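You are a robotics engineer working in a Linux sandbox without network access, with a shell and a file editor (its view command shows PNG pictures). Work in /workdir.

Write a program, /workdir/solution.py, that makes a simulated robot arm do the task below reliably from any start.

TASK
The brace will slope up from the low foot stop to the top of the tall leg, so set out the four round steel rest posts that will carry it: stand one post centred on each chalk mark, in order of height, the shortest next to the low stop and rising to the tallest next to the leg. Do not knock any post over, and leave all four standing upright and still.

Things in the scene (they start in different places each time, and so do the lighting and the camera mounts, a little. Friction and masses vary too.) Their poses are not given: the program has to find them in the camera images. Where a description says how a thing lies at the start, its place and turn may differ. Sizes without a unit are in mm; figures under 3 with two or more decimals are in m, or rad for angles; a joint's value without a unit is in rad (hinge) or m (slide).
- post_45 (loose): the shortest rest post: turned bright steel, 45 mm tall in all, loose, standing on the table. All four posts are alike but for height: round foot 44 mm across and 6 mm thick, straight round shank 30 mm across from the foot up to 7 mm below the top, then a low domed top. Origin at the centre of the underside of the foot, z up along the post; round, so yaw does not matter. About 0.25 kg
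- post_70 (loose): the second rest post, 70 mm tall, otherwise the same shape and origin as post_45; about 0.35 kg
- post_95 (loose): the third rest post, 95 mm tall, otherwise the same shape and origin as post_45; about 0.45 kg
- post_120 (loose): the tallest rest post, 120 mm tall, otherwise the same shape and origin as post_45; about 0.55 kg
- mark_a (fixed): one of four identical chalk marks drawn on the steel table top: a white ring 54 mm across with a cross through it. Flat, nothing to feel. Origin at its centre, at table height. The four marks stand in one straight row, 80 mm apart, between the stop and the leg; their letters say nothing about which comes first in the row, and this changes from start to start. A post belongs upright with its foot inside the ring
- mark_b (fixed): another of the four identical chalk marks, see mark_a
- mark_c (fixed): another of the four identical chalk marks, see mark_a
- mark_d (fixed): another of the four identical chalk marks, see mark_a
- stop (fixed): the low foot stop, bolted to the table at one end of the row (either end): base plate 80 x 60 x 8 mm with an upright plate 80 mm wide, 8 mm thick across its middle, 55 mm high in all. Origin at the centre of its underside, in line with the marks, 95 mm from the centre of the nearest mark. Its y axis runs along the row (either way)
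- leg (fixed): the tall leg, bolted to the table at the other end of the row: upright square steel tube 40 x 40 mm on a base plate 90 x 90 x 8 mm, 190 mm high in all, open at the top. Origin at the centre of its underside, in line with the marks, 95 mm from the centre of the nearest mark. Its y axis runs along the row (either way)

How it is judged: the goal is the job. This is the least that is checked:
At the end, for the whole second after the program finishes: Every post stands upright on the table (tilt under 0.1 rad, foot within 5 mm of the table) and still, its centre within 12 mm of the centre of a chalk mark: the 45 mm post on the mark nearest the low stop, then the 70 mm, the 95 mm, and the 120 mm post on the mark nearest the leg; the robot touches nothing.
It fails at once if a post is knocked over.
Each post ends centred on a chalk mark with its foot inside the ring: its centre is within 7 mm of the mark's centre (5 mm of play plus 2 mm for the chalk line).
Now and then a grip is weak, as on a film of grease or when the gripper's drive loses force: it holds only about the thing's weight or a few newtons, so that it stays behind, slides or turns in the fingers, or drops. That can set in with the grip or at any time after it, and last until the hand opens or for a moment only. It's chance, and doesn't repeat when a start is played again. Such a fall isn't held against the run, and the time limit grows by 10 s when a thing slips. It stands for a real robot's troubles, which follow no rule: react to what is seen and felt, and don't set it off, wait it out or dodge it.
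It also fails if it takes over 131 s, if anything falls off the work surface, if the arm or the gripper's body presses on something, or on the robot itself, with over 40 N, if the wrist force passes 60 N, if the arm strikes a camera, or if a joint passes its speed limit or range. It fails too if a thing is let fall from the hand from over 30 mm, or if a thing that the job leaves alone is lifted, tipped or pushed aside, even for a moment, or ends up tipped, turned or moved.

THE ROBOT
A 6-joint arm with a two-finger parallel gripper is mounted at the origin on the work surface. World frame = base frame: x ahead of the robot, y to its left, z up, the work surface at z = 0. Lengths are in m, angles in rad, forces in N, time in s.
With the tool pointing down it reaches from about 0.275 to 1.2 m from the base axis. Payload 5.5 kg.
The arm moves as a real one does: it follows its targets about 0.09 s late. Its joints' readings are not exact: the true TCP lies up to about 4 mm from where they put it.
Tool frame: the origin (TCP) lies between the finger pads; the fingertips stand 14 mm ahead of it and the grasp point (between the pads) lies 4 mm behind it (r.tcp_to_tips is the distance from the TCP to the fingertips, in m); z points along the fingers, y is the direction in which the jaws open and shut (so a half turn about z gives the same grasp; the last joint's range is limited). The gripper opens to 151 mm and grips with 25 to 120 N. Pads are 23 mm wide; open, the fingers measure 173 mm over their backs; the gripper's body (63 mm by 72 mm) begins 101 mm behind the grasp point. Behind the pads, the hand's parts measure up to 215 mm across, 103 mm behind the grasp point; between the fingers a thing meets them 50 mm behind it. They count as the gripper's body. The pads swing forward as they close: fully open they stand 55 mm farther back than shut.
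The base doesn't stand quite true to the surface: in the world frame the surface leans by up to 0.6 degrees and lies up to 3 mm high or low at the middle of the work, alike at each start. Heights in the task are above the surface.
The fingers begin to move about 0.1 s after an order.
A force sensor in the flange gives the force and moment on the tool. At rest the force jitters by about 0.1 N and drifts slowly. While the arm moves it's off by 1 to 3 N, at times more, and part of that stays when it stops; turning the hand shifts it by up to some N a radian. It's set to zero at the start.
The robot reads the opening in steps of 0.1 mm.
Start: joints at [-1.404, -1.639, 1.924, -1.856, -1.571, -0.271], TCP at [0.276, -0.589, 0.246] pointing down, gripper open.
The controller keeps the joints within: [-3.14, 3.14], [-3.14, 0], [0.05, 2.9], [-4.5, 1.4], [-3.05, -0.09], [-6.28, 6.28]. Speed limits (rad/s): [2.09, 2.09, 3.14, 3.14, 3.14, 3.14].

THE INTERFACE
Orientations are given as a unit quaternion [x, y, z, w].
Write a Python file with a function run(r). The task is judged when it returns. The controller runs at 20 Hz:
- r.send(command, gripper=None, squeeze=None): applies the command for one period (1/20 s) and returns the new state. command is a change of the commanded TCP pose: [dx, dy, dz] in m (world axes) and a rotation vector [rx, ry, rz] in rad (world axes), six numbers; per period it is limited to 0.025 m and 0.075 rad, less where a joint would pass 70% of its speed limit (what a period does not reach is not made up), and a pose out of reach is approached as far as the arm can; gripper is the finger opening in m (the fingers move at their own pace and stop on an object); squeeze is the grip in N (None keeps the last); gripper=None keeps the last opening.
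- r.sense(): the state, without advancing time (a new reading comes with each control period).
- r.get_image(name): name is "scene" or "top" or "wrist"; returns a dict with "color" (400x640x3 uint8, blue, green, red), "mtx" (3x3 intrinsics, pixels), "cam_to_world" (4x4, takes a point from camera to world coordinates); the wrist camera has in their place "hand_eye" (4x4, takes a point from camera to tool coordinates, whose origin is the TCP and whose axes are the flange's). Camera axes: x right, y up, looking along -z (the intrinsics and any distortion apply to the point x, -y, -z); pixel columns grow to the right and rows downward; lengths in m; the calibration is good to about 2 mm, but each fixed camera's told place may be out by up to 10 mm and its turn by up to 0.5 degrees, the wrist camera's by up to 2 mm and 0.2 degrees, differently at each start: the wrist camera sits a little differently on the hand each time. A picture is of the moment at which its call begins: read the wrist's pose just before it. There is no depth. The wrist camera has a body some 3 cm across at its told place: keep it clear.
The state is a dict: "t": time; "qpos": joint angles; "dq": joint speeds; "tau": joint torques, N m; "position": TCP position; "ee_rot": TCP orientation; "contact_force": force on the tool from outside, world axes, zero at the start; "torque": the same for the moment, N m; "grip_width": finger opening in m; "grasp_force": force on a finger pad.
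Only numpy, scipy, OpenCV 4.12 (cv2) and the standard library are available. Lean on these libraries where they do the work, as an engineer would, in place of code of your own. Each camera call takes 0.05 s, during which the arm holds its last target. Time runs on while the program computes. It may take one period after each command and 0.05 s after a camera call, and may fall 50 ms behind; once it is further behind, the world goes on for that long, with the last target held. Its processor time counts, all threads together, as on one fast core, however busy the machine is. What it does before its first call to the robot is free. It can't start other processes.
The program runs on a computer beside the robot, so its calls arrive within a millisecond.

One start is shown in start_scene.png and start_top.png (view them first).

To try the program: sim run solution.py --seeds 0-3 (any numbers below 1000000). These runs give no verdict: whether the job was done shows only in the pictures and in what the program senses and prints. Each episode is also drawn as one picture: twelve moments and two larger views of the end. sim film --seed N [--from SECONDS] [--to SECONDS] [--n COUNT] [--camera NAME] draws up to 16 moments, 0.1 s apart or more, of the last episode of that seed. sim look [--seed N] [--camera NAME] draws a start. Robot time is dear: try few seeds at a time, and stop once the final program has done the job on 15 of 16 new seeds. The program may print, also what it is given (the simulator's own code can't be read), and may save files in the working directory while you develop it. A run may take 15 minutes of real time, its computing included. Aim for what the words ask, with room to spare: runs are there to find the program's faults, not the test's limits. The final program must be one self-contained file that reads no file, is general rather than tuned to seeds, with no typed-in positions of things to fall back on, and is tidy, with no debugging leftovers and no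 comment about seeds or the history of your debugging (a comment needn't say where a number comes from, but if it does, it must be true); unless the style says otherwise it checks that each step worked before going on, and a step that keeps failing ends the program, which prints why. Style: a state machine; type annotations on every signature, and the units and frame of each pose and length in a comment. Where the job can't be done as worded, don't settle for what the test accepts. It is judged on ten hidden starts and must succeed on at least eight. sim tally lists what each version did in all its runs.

```bash
cd /workdir; ls -la; sim --help; nproc; python3 -V
```

View /workdir/start_scene.png

View /workdir/start_top.png

```text
total 724
drwxr-xr-x  3 agent agent   4096 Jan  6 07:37 .
drwxr-xr-x 23 root  root    4096 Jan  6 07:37 ..
drwxr-xr-x  2 agent agent   4096 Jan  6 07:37 pics
-rw-r--r--  1 agent agent 391626 Jan  1  1970 start_scene.png
-rw-r--r--  1 agent agent 334294 Jan  1  1970 start_top.png
usage: sim [-h] {run,look,film,tally} ...

positional arguments:
  {run,look,film,tally}

options:
  -h, --help            show this help message and exit
4
Python 3.13.15
```

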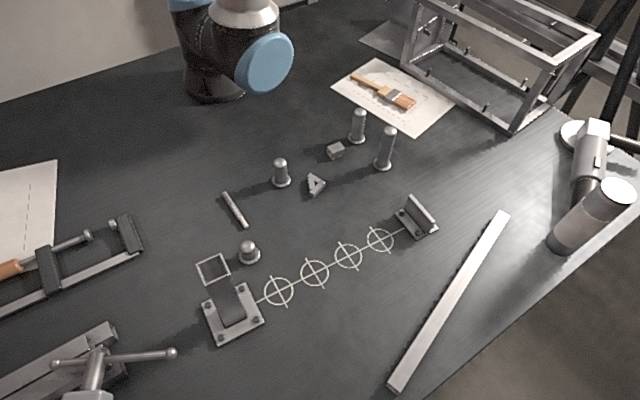

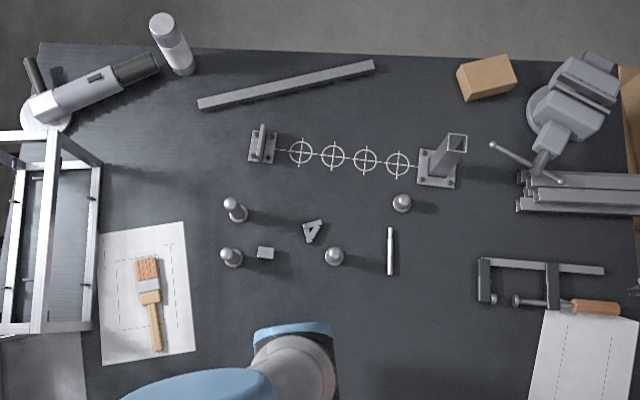

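```bash
cd /workdir; for c in run look film tally; do sim $c --help; done; for s in 1 2 3 4 5 6; do sim look --seed $s --camera top; sim look --seed $s --camera scene; done; sim look --seed 1 --camera wrist; ls pics; python3 -c "import cv2,scipy,numpy;print(cv2.__version__,scipy.__version__,numpy.__version__)"
```

```text
usage: sim run [-h] [--seeds SEEDS] [--film] program

positional arguments:
  program

options:
  -h, --help     show this help message and exit
  --seeds SEEDS
  --film
usage: sim look [-h] [--seed SEED] [--camera CAMERA]

options:
  -h, --help       show this help message and exit
  --seed SEED
  --camera CAMERA
usage: sim film [-h] [--seed SEED] [--from START] [--to STOP] [--n N]
                [--camera CAMERA]

options:
  -h, --help       show this help message and exit
  --seed SEED
  --from START
  --to STOP
  --n N
  --camera CAMERA
usage: sim tally [-h] [program]

positional arguments:
  program

options:
  -h, --help  show this help message and exit
picture: /workdir/pics/look_1.png
picture: /workdir/pics/look_2.png
picture: /workdir/pics/look_3.png
picture: /workdir/pics/look_4.png
picture: /workdir/pics/look_5.png
picture: /workdir/pics/look_6.png
picture: /workdir/pics/look_7.png
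picture: /workdir/pics/look_8.png
picture: /workdir/pics/look_9.png
picture: /workdir/pics/look_10.png
picture: /workdir/pics/look_11.png
picture: /workdir/pics/look_12.png
picture: /workdir/pics/look_13.png
look_1.png
look_10.png
look_11.png
look_12.png
look_13.png
look_2.png
look_3.png
look_4.png
look_5.png
look_6.png
look_7.png
look_8.png
look_9.png
4.12.0 1.16.1 2.3.5
```

```bash
cd /workdir; python3 -c "
import cv2,numpy as np
I=[cv2.imread(f'pics/look_{i}.png') for i in range(1,14)]
print(I[0].shape)
cv2.imwrite('a.png',np.vstack([np.hstack(I[0:12:2][i:i+2]) for i in (0,2,4)]))
cv2.imwrite('b.png',np.vstack([np.hstack(I[1:12:2][i:i+2]) for i in (0,2,4)]))
"
```

View /workdir/a.png

View /workdir/b.png

View /workdir/pics/look_13.png

```text
(400, 640, 3)
```

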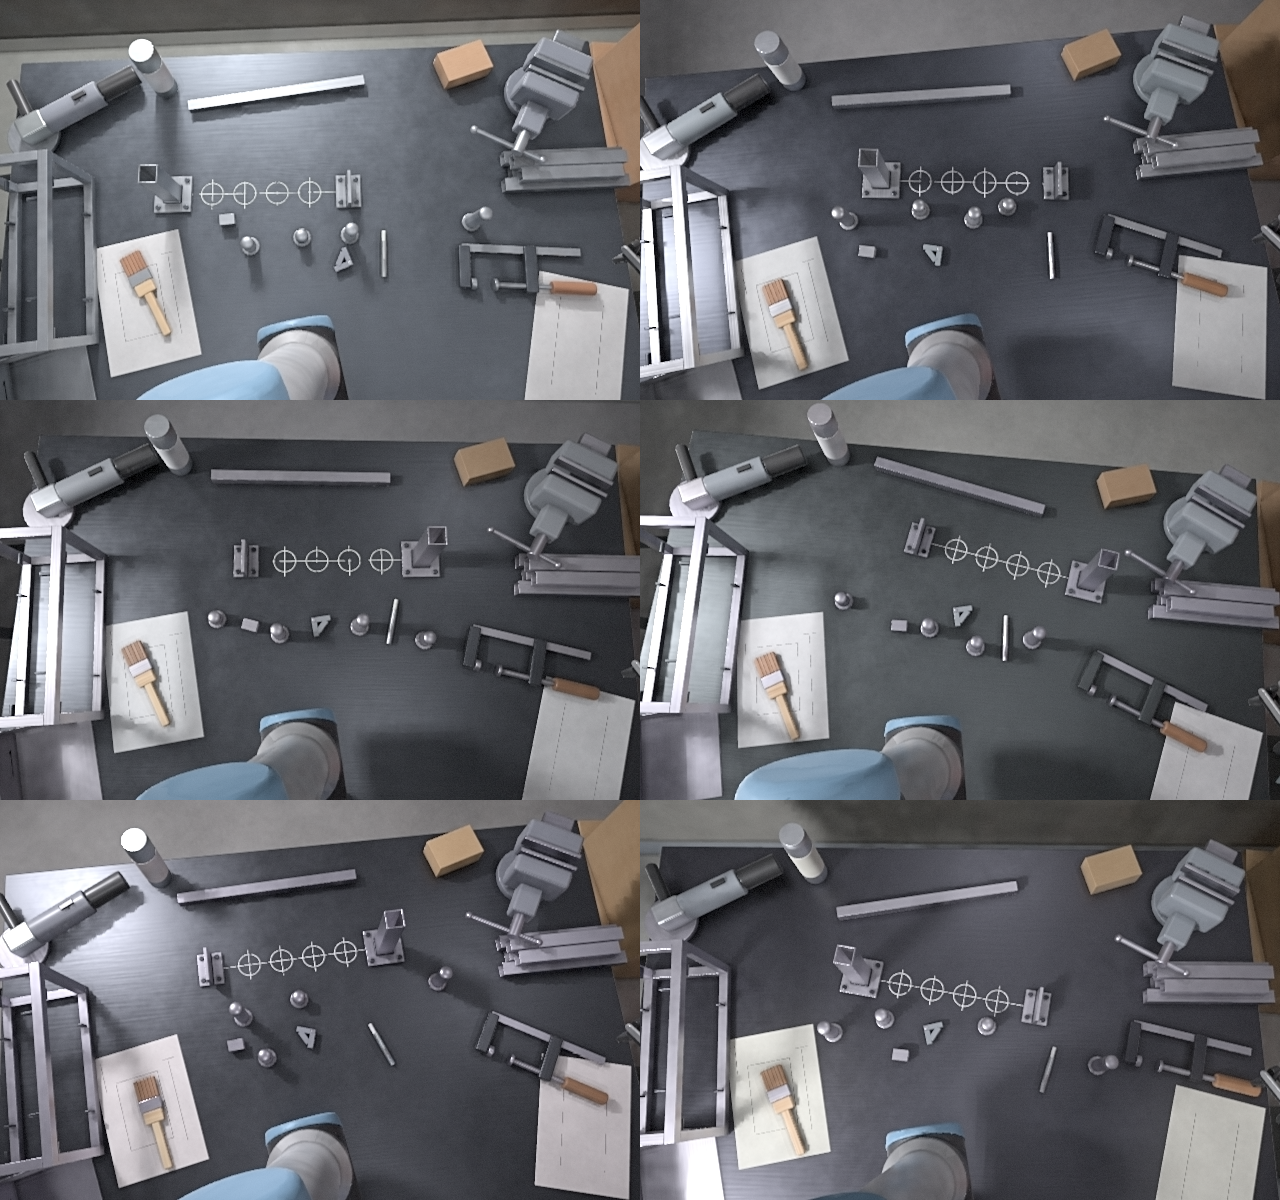

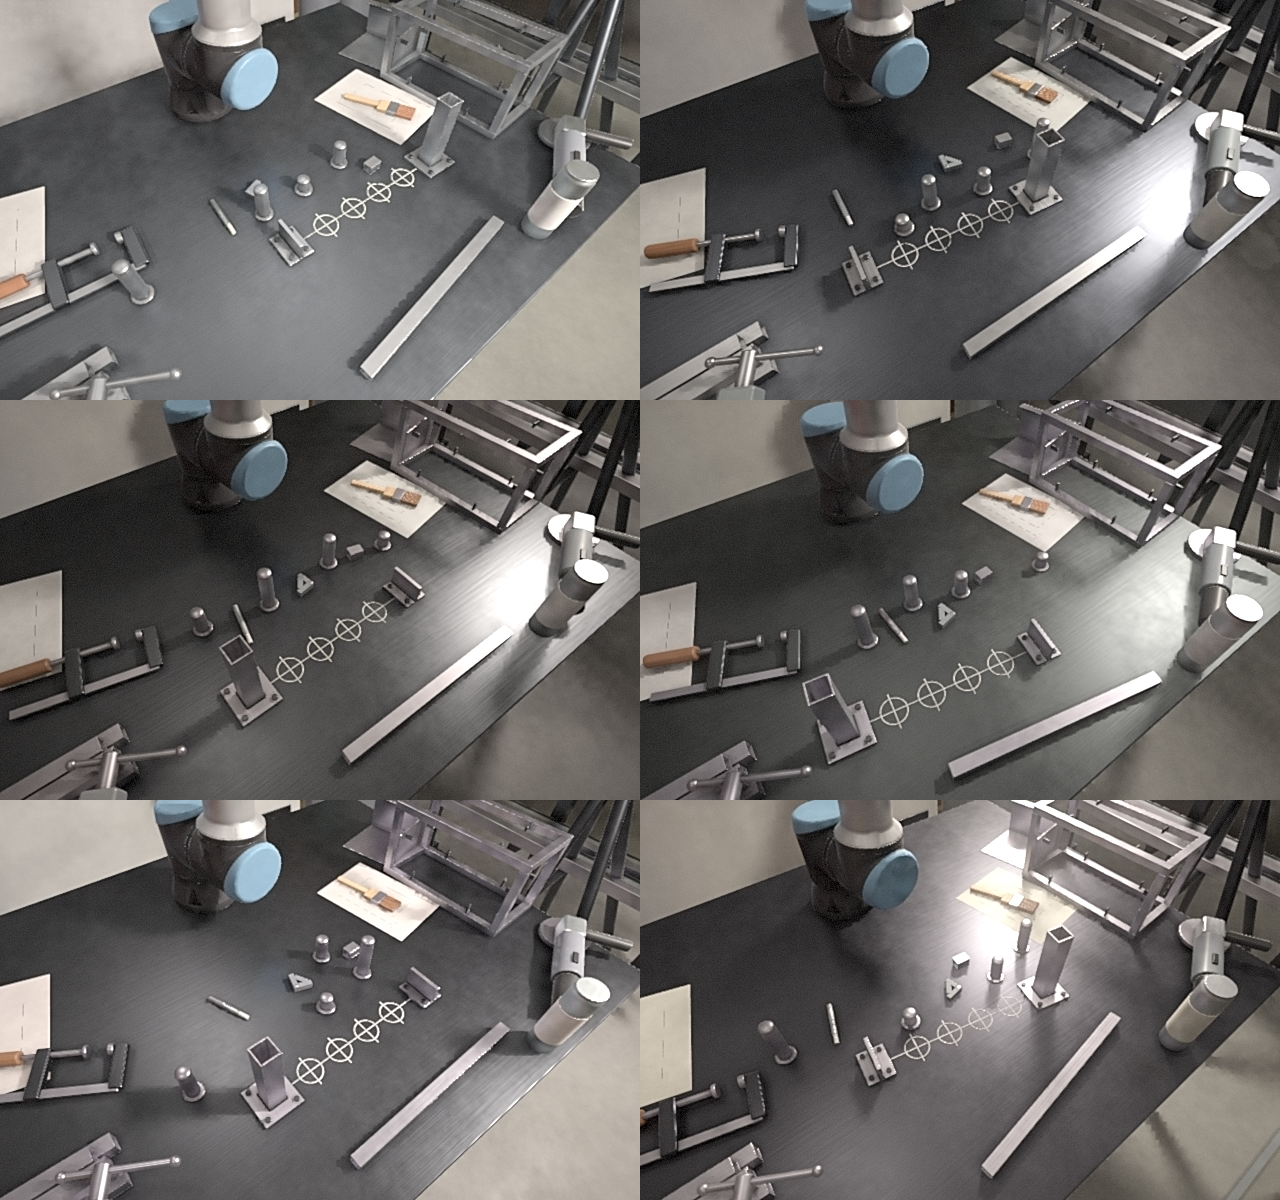

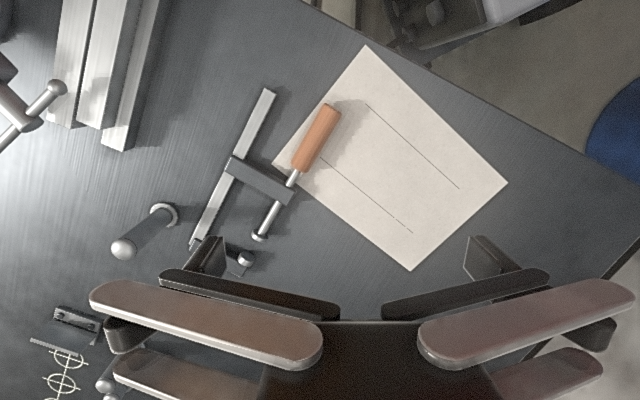

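```bash
cd /workdir; mkdir -p dev data; cat > dev/probe.py <<'E'
import numpy as np
def run(r):
    np.set_printoptions(precision=4,suppress=True)
    print(r.sense(), r.tcp_to_tips, [a for a in dir(r) if a[0]!='_'])
    for n in ("scene","top","wrist"):
        d=r.get_image(n)
        print(n,{k:v for k,v in d.items() if k!='color'})
E
sim run dev/probe.py --seeds 1
```

```text
seed 1: ran (1.45 s)
  peaks (forces smoothed over 0.04 s; joint_speed as a share of its limit): {'wrist_N': 0.05, 'joint_speed': 0.0}
  printed:
    {'t': 0.0, 'qpos': array([-1.404 , -1.6387,  1.9242, -1.8563, -1.5708, -0.271 ]), 'dq': array([-0.0006,  0.0006, -0.0029, -0.0001,  0.0039,  0.0028]), 'tau': array([  0.1586, -40.7215, -47.0806,  -4.5084,   0.0119,   0.0039]), 'position': array([ 0.2756, -0.5887,  0.246 ]), 'ee_rot': array([ 0.8438, -0.5367,  0.    ,  0.    ]), 'contact_force': array([0., 0., 0.]), 'torque': array([0.0061, 0.0041, 0.0023]), 'grasp_force': 0.0, 'grip_width': 0.1508} 0.014 ['Unreachable', 'get_image', 'send', 'sense', 'tcp_to_tips']
    scene {'mtx': array([[376.067 ,   0.    , 311.1041],
           [  0.    , 376.067 , 203.2332],
           [  0.    ,   0.    ,   1.    ]]), 'cam_to_world': array([[ 0.6168, -0.6213,  0.4832,  0.9263],
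           [ 0.7871,  0.4839, -0.3826, -0.324 ],
           [ 0.0039,  0.6163,  0.7875,  0.6872],
           [ 0.    ,  0.    ,  0.    ,  1.    ]])}
    top {'mtx': array([[490.5737,   0.    , 317.7055],
           [  0.    , 490.5737, 203.0147],
           [  0.    ,   0.    ,   1.    ]]), 'cam_to_world': array([[-0.0405,  0.9765, -0.2118,  0.2741],
           [-0.9992, -0.0411,  0.0018, -0.0015],
           [-0.0069,  0.2117,  0.9773,  1.1714],
           [ 0.    ,  0.    ,  0.    ,  1.    ]])}
    wrist {'mtx': array([[304.9986,   0.    , 318.6136],
           [  0.    , 304.9986, 200.4385],
           [  0.    ,   0.    ,   1.    ]]), 'hand_eye': array([[ 0.0009,  0.9345,  0.3559,  0.0974],
           [ 1.    , -0.0006, -0.0008, -0.0175],
           [-0.0005,  0.3559, -0.9345, -0.2089],
           [ 0.    ,  0.    ,  0.    ,  1.    ]])}
1 run
```

```bash
cd /workdir; cat > dev/survey.py <<'E'
import numpy as np, pickle, os, glob
from scipy.spatial.transform import Rotation as R
def down(yaw): return R.from_euler('z',yaw)*R.from_euler('x',np.pi)
def run(r):
    np.set_printoptions(precision=4,suppress=True)
    s=r.sense(); cmd=[s['position'].copy(),R.from_quat(s['ee_rot'])]
    views=[]
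    def snap(n):
        s=r.sense(); d=r.get_image(n); d['name']=n; d['state']=s
        if n=='wrist':
            T=np.eye(4);T[:3,:3]=R.from_quat(s['ee_rot']).as_matrix();T[:3,3]=s['position']
            d['cam_to_world']=T@d['hand_eye']
        views.append(d)
    def move(p,yaw,g=None):
        p=np.array(p);dp=p-cmd[0];dr=(down(yaw)*cmd[1].inv()).as_rotvec()
        n=int(max(np.linalg.norm(dp)/.3,np.linalg.norm(dr)/.7,.4)*20*1.57)+1
        for k in np.diff((1-np.cos(np.linspace(0,np.pi,n+1)))/2): r.send(np.r_[dp*k,dr*k],gripper=g)
        cmd[:]=p,down(yaw)
        for i in range(8):
            s=r.send(np.zeros(6))
            if i in(2,4,7):print(round(s['t'],2),(s['position']-p)*1e3,s['contact_force'],s['grip_width'])
    snap('top');snap('scene')
    for y in (-.3,-.1,.1,.28): move([.46,y,.26],0,0.03);snap('wrist')
    for y in (.2,0,-.2): move([.36,y,.24],0,0.06);snap('wrist')
    pickle.dump(views,open(f'data/sv{len(glob.glob("data/sv*"))}_{int(views[0]["mtx"][0,0]*100)}.pkl','wb'))
E
sim run dev/survey.py --seeds 1 ; ls data
cat > dev/sheet.py <<'E'
import cv2,numpy as np
def sheet(I,fn,c=2):
    I=list(I)
    while len(I)%c:I.append(I[0]*0)
    cv2.imwrite(fn,np.vstack([np.hstack(I[i:i+c]) for i in range(0,len(I),c)]))
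E
python3 -c "
import pickle,glob,sys;sys.path.insert(0,'dev');from sheet import *
v=pickle.load(open(glob.glob('data/sv0*')[0],'rb'));sheet([d['color'] for d in v[2:]],'a.png')"
```

View /workdir/a.png

```text
seed 1: ran (12.95 s)
  peaks (forces smoothed over 0.04 s; joint_speed as a share of its limit): {'wrist_N': 2.09, 'joint_speed': 0.42}
  printed:
    2.8 [-0.0019  0.002   0.0105] [ 1.1351  3.7162 -0.1303] 0.030029999999999998
    2.9 [0.0046 0.0133 0.0021] [ 1.111   3.7022 -0.291 ] 0.030029999999999998
    3.05 [ 0.0023  0.0033 -0.0013] [ 1.1314  3.6975 -0.1677] 0.030029999999999998
    4.3 [-0.0005 -0.0131  0.0384] [ 1.427   3.7388 -0.0697] 0.030029999999999998
    4.4 [0.0039 0.0373 0.0196] [1.3438 3.4875 0.0427] 0.030029999999999998
    4.55 [-0.0031  0.01    0.0032] [ 1.3709  3.5634 -0.1639] 0.030029999999999998
    5.8 [-0.036  -0.0163  0.0098] [1.5901 3.5757 0.0852] 0.030029999999999998
    5.9 [-0.012   0.0434  0.0018] [1.4929 3.4174 0.1293] 0.030029999999999998
    6.05 [-0.0022  0.0095 -0.0015] [1.4844 3.5028 0.036 ] 0.030029999999999998
    7.2 [-0.0458 -0.0396 -0.0202] [ 1.1465  3.6162 -0.1504] 0.030029999999999998
    7.3 [-0.0237  0.0392 -0.0177] [ 1.2453  3.3181 -0.222 ] 0.030029999999999998
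    7.45 [-0.0039  0.0075 -0.0021] [ 1.4404  3.3508 -0.0101] 0.030029999999999998
    8.35 [0.1216 0.0787 0.0894] [1.5737 3.9548 0.0995] 0.060059999999999995
    8.45 [ 0.0025 -0.0141  0.013 ] [ 1.9143  4.2254 -0.0203] 0.060059999999999995
    8.6 [ 0.0024 -0.0027  0.0027] [1.7065 4.2899 0.0588] 0.060059999999999995
    9.85 [ 0.0098  0.0135 -0.0075] [1.111  4.2255 0.1887] 0.060059999999999995
    9.95 [ 0.0009 -0.041  -0.0038] [ 1.0546  4.392  -0.0606] 0.060059999999999995
    10.1 [-0.0004 -0.0078  0.0014] [ 1.0922  4.4623 -0.1841] 0.060059999999999995
    11.35 [-0.0309  0.0298 -0.0475] [ 1.7373  4.3727 -0.225 ] 0.060059999999999995
    11.45 [-0.0134 -0.0278 -0.0223] [ 1.6965  4.3119 -0.1237] 0.060059999999999995
    11.6 [-0.0027 -0.0056 -0.0041] [1.6073 4.4407 0.0208] 0.060059999999999995
seed 1 drawn, picture: /workdir/pics/film_2_1.png
1 run
sv0_49057.pkl
```

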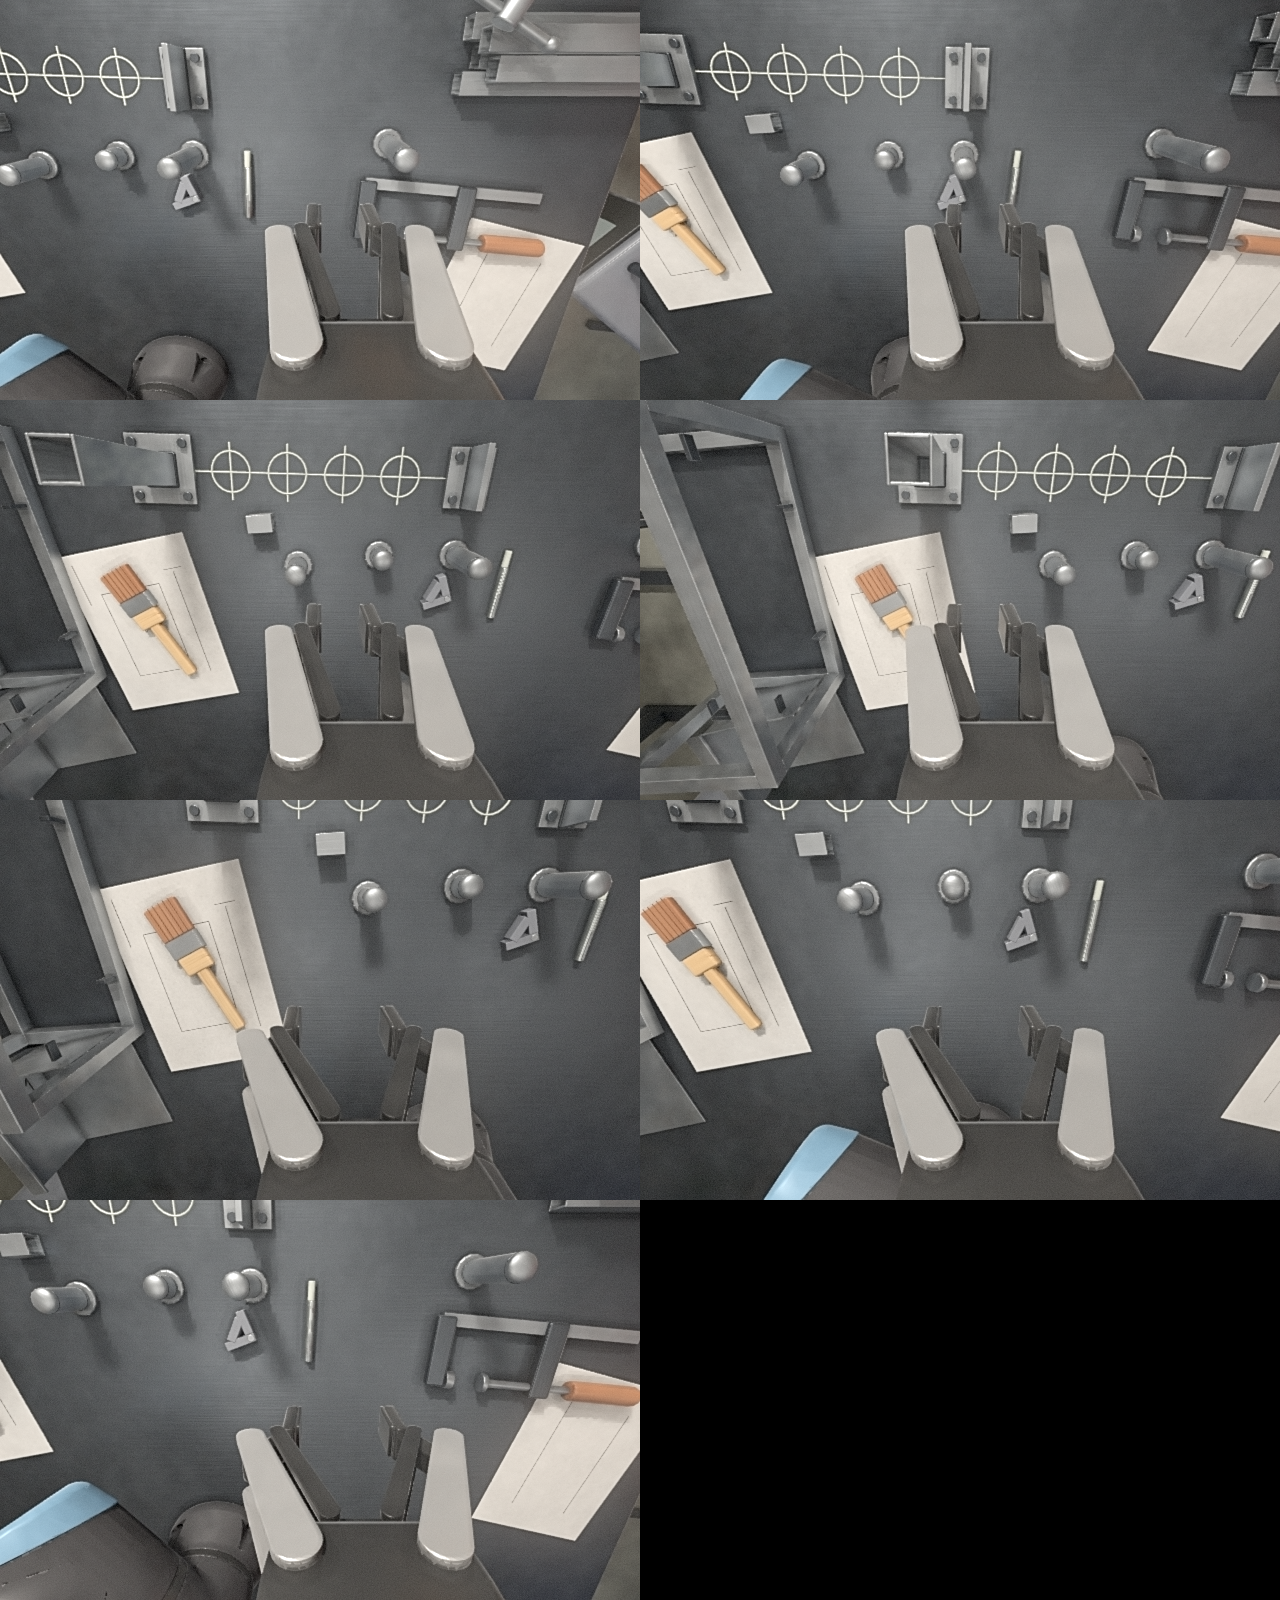

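```bash
cd /workdir; python3 - <<'E'
s=open('dev/survey.py').read()
s=s.replace("for y in (-.3,-.1,.1,.28): move([.46,y,.26],0,0.03);snap('wrist')","for y in (-.32,-.18,-.04,.1,.24): move([.47,y,.29],0,0.03);snap('wrist')")
s=s.replace("    for y in (.2,0,-.2): move([.36,y,.24],0,0.06);snap('wrist')\n","")
s=s.replace("if i in(2,4,7)","if 0").replace("range(8)","range(4)")
open('dev/survey.py','w').write(s)
E
sim run dev/survey.py --seeds 2-6 | grep seed; ls data
python3 -c "
import pickle,glob,sys;sys.path.insert(0,'dev');from sheet import *
V=[pickle.load(open(f,'rb')) for f in sorted(glob.glob('data/sv*'))[1:]];sheet([v[i]['color'] for v in V for i in (2,4,6)],'a.png',3)"
```

View /workdir/a.png

```text
seed 2: ran (8.2 s)
seed 3: ran (8.2 s)
seed 4: ran (8.2 s)
seed 5: ran (8.2 s)
seed 6: ran (8.2 s)
seed 2 drawn, picture: /workdir/pics/film_7_2.png
seed 3 drawn, picture: /workdir/pics/film_7_3.png
seed 4 drawn, picture: /workdir/pics/film_7_4.png
seed 5 drawn, picture: /workdir/pics/film_7_5.png
seed 6 drawn, picture: /workdir/pics/film_7_6.png
sv0_49057.pkl
sv1_49057.pkl
sv2_49057.pkl
sv3_49057.pkl
sv4_49057.pkl
sv5_49057.pkl
```

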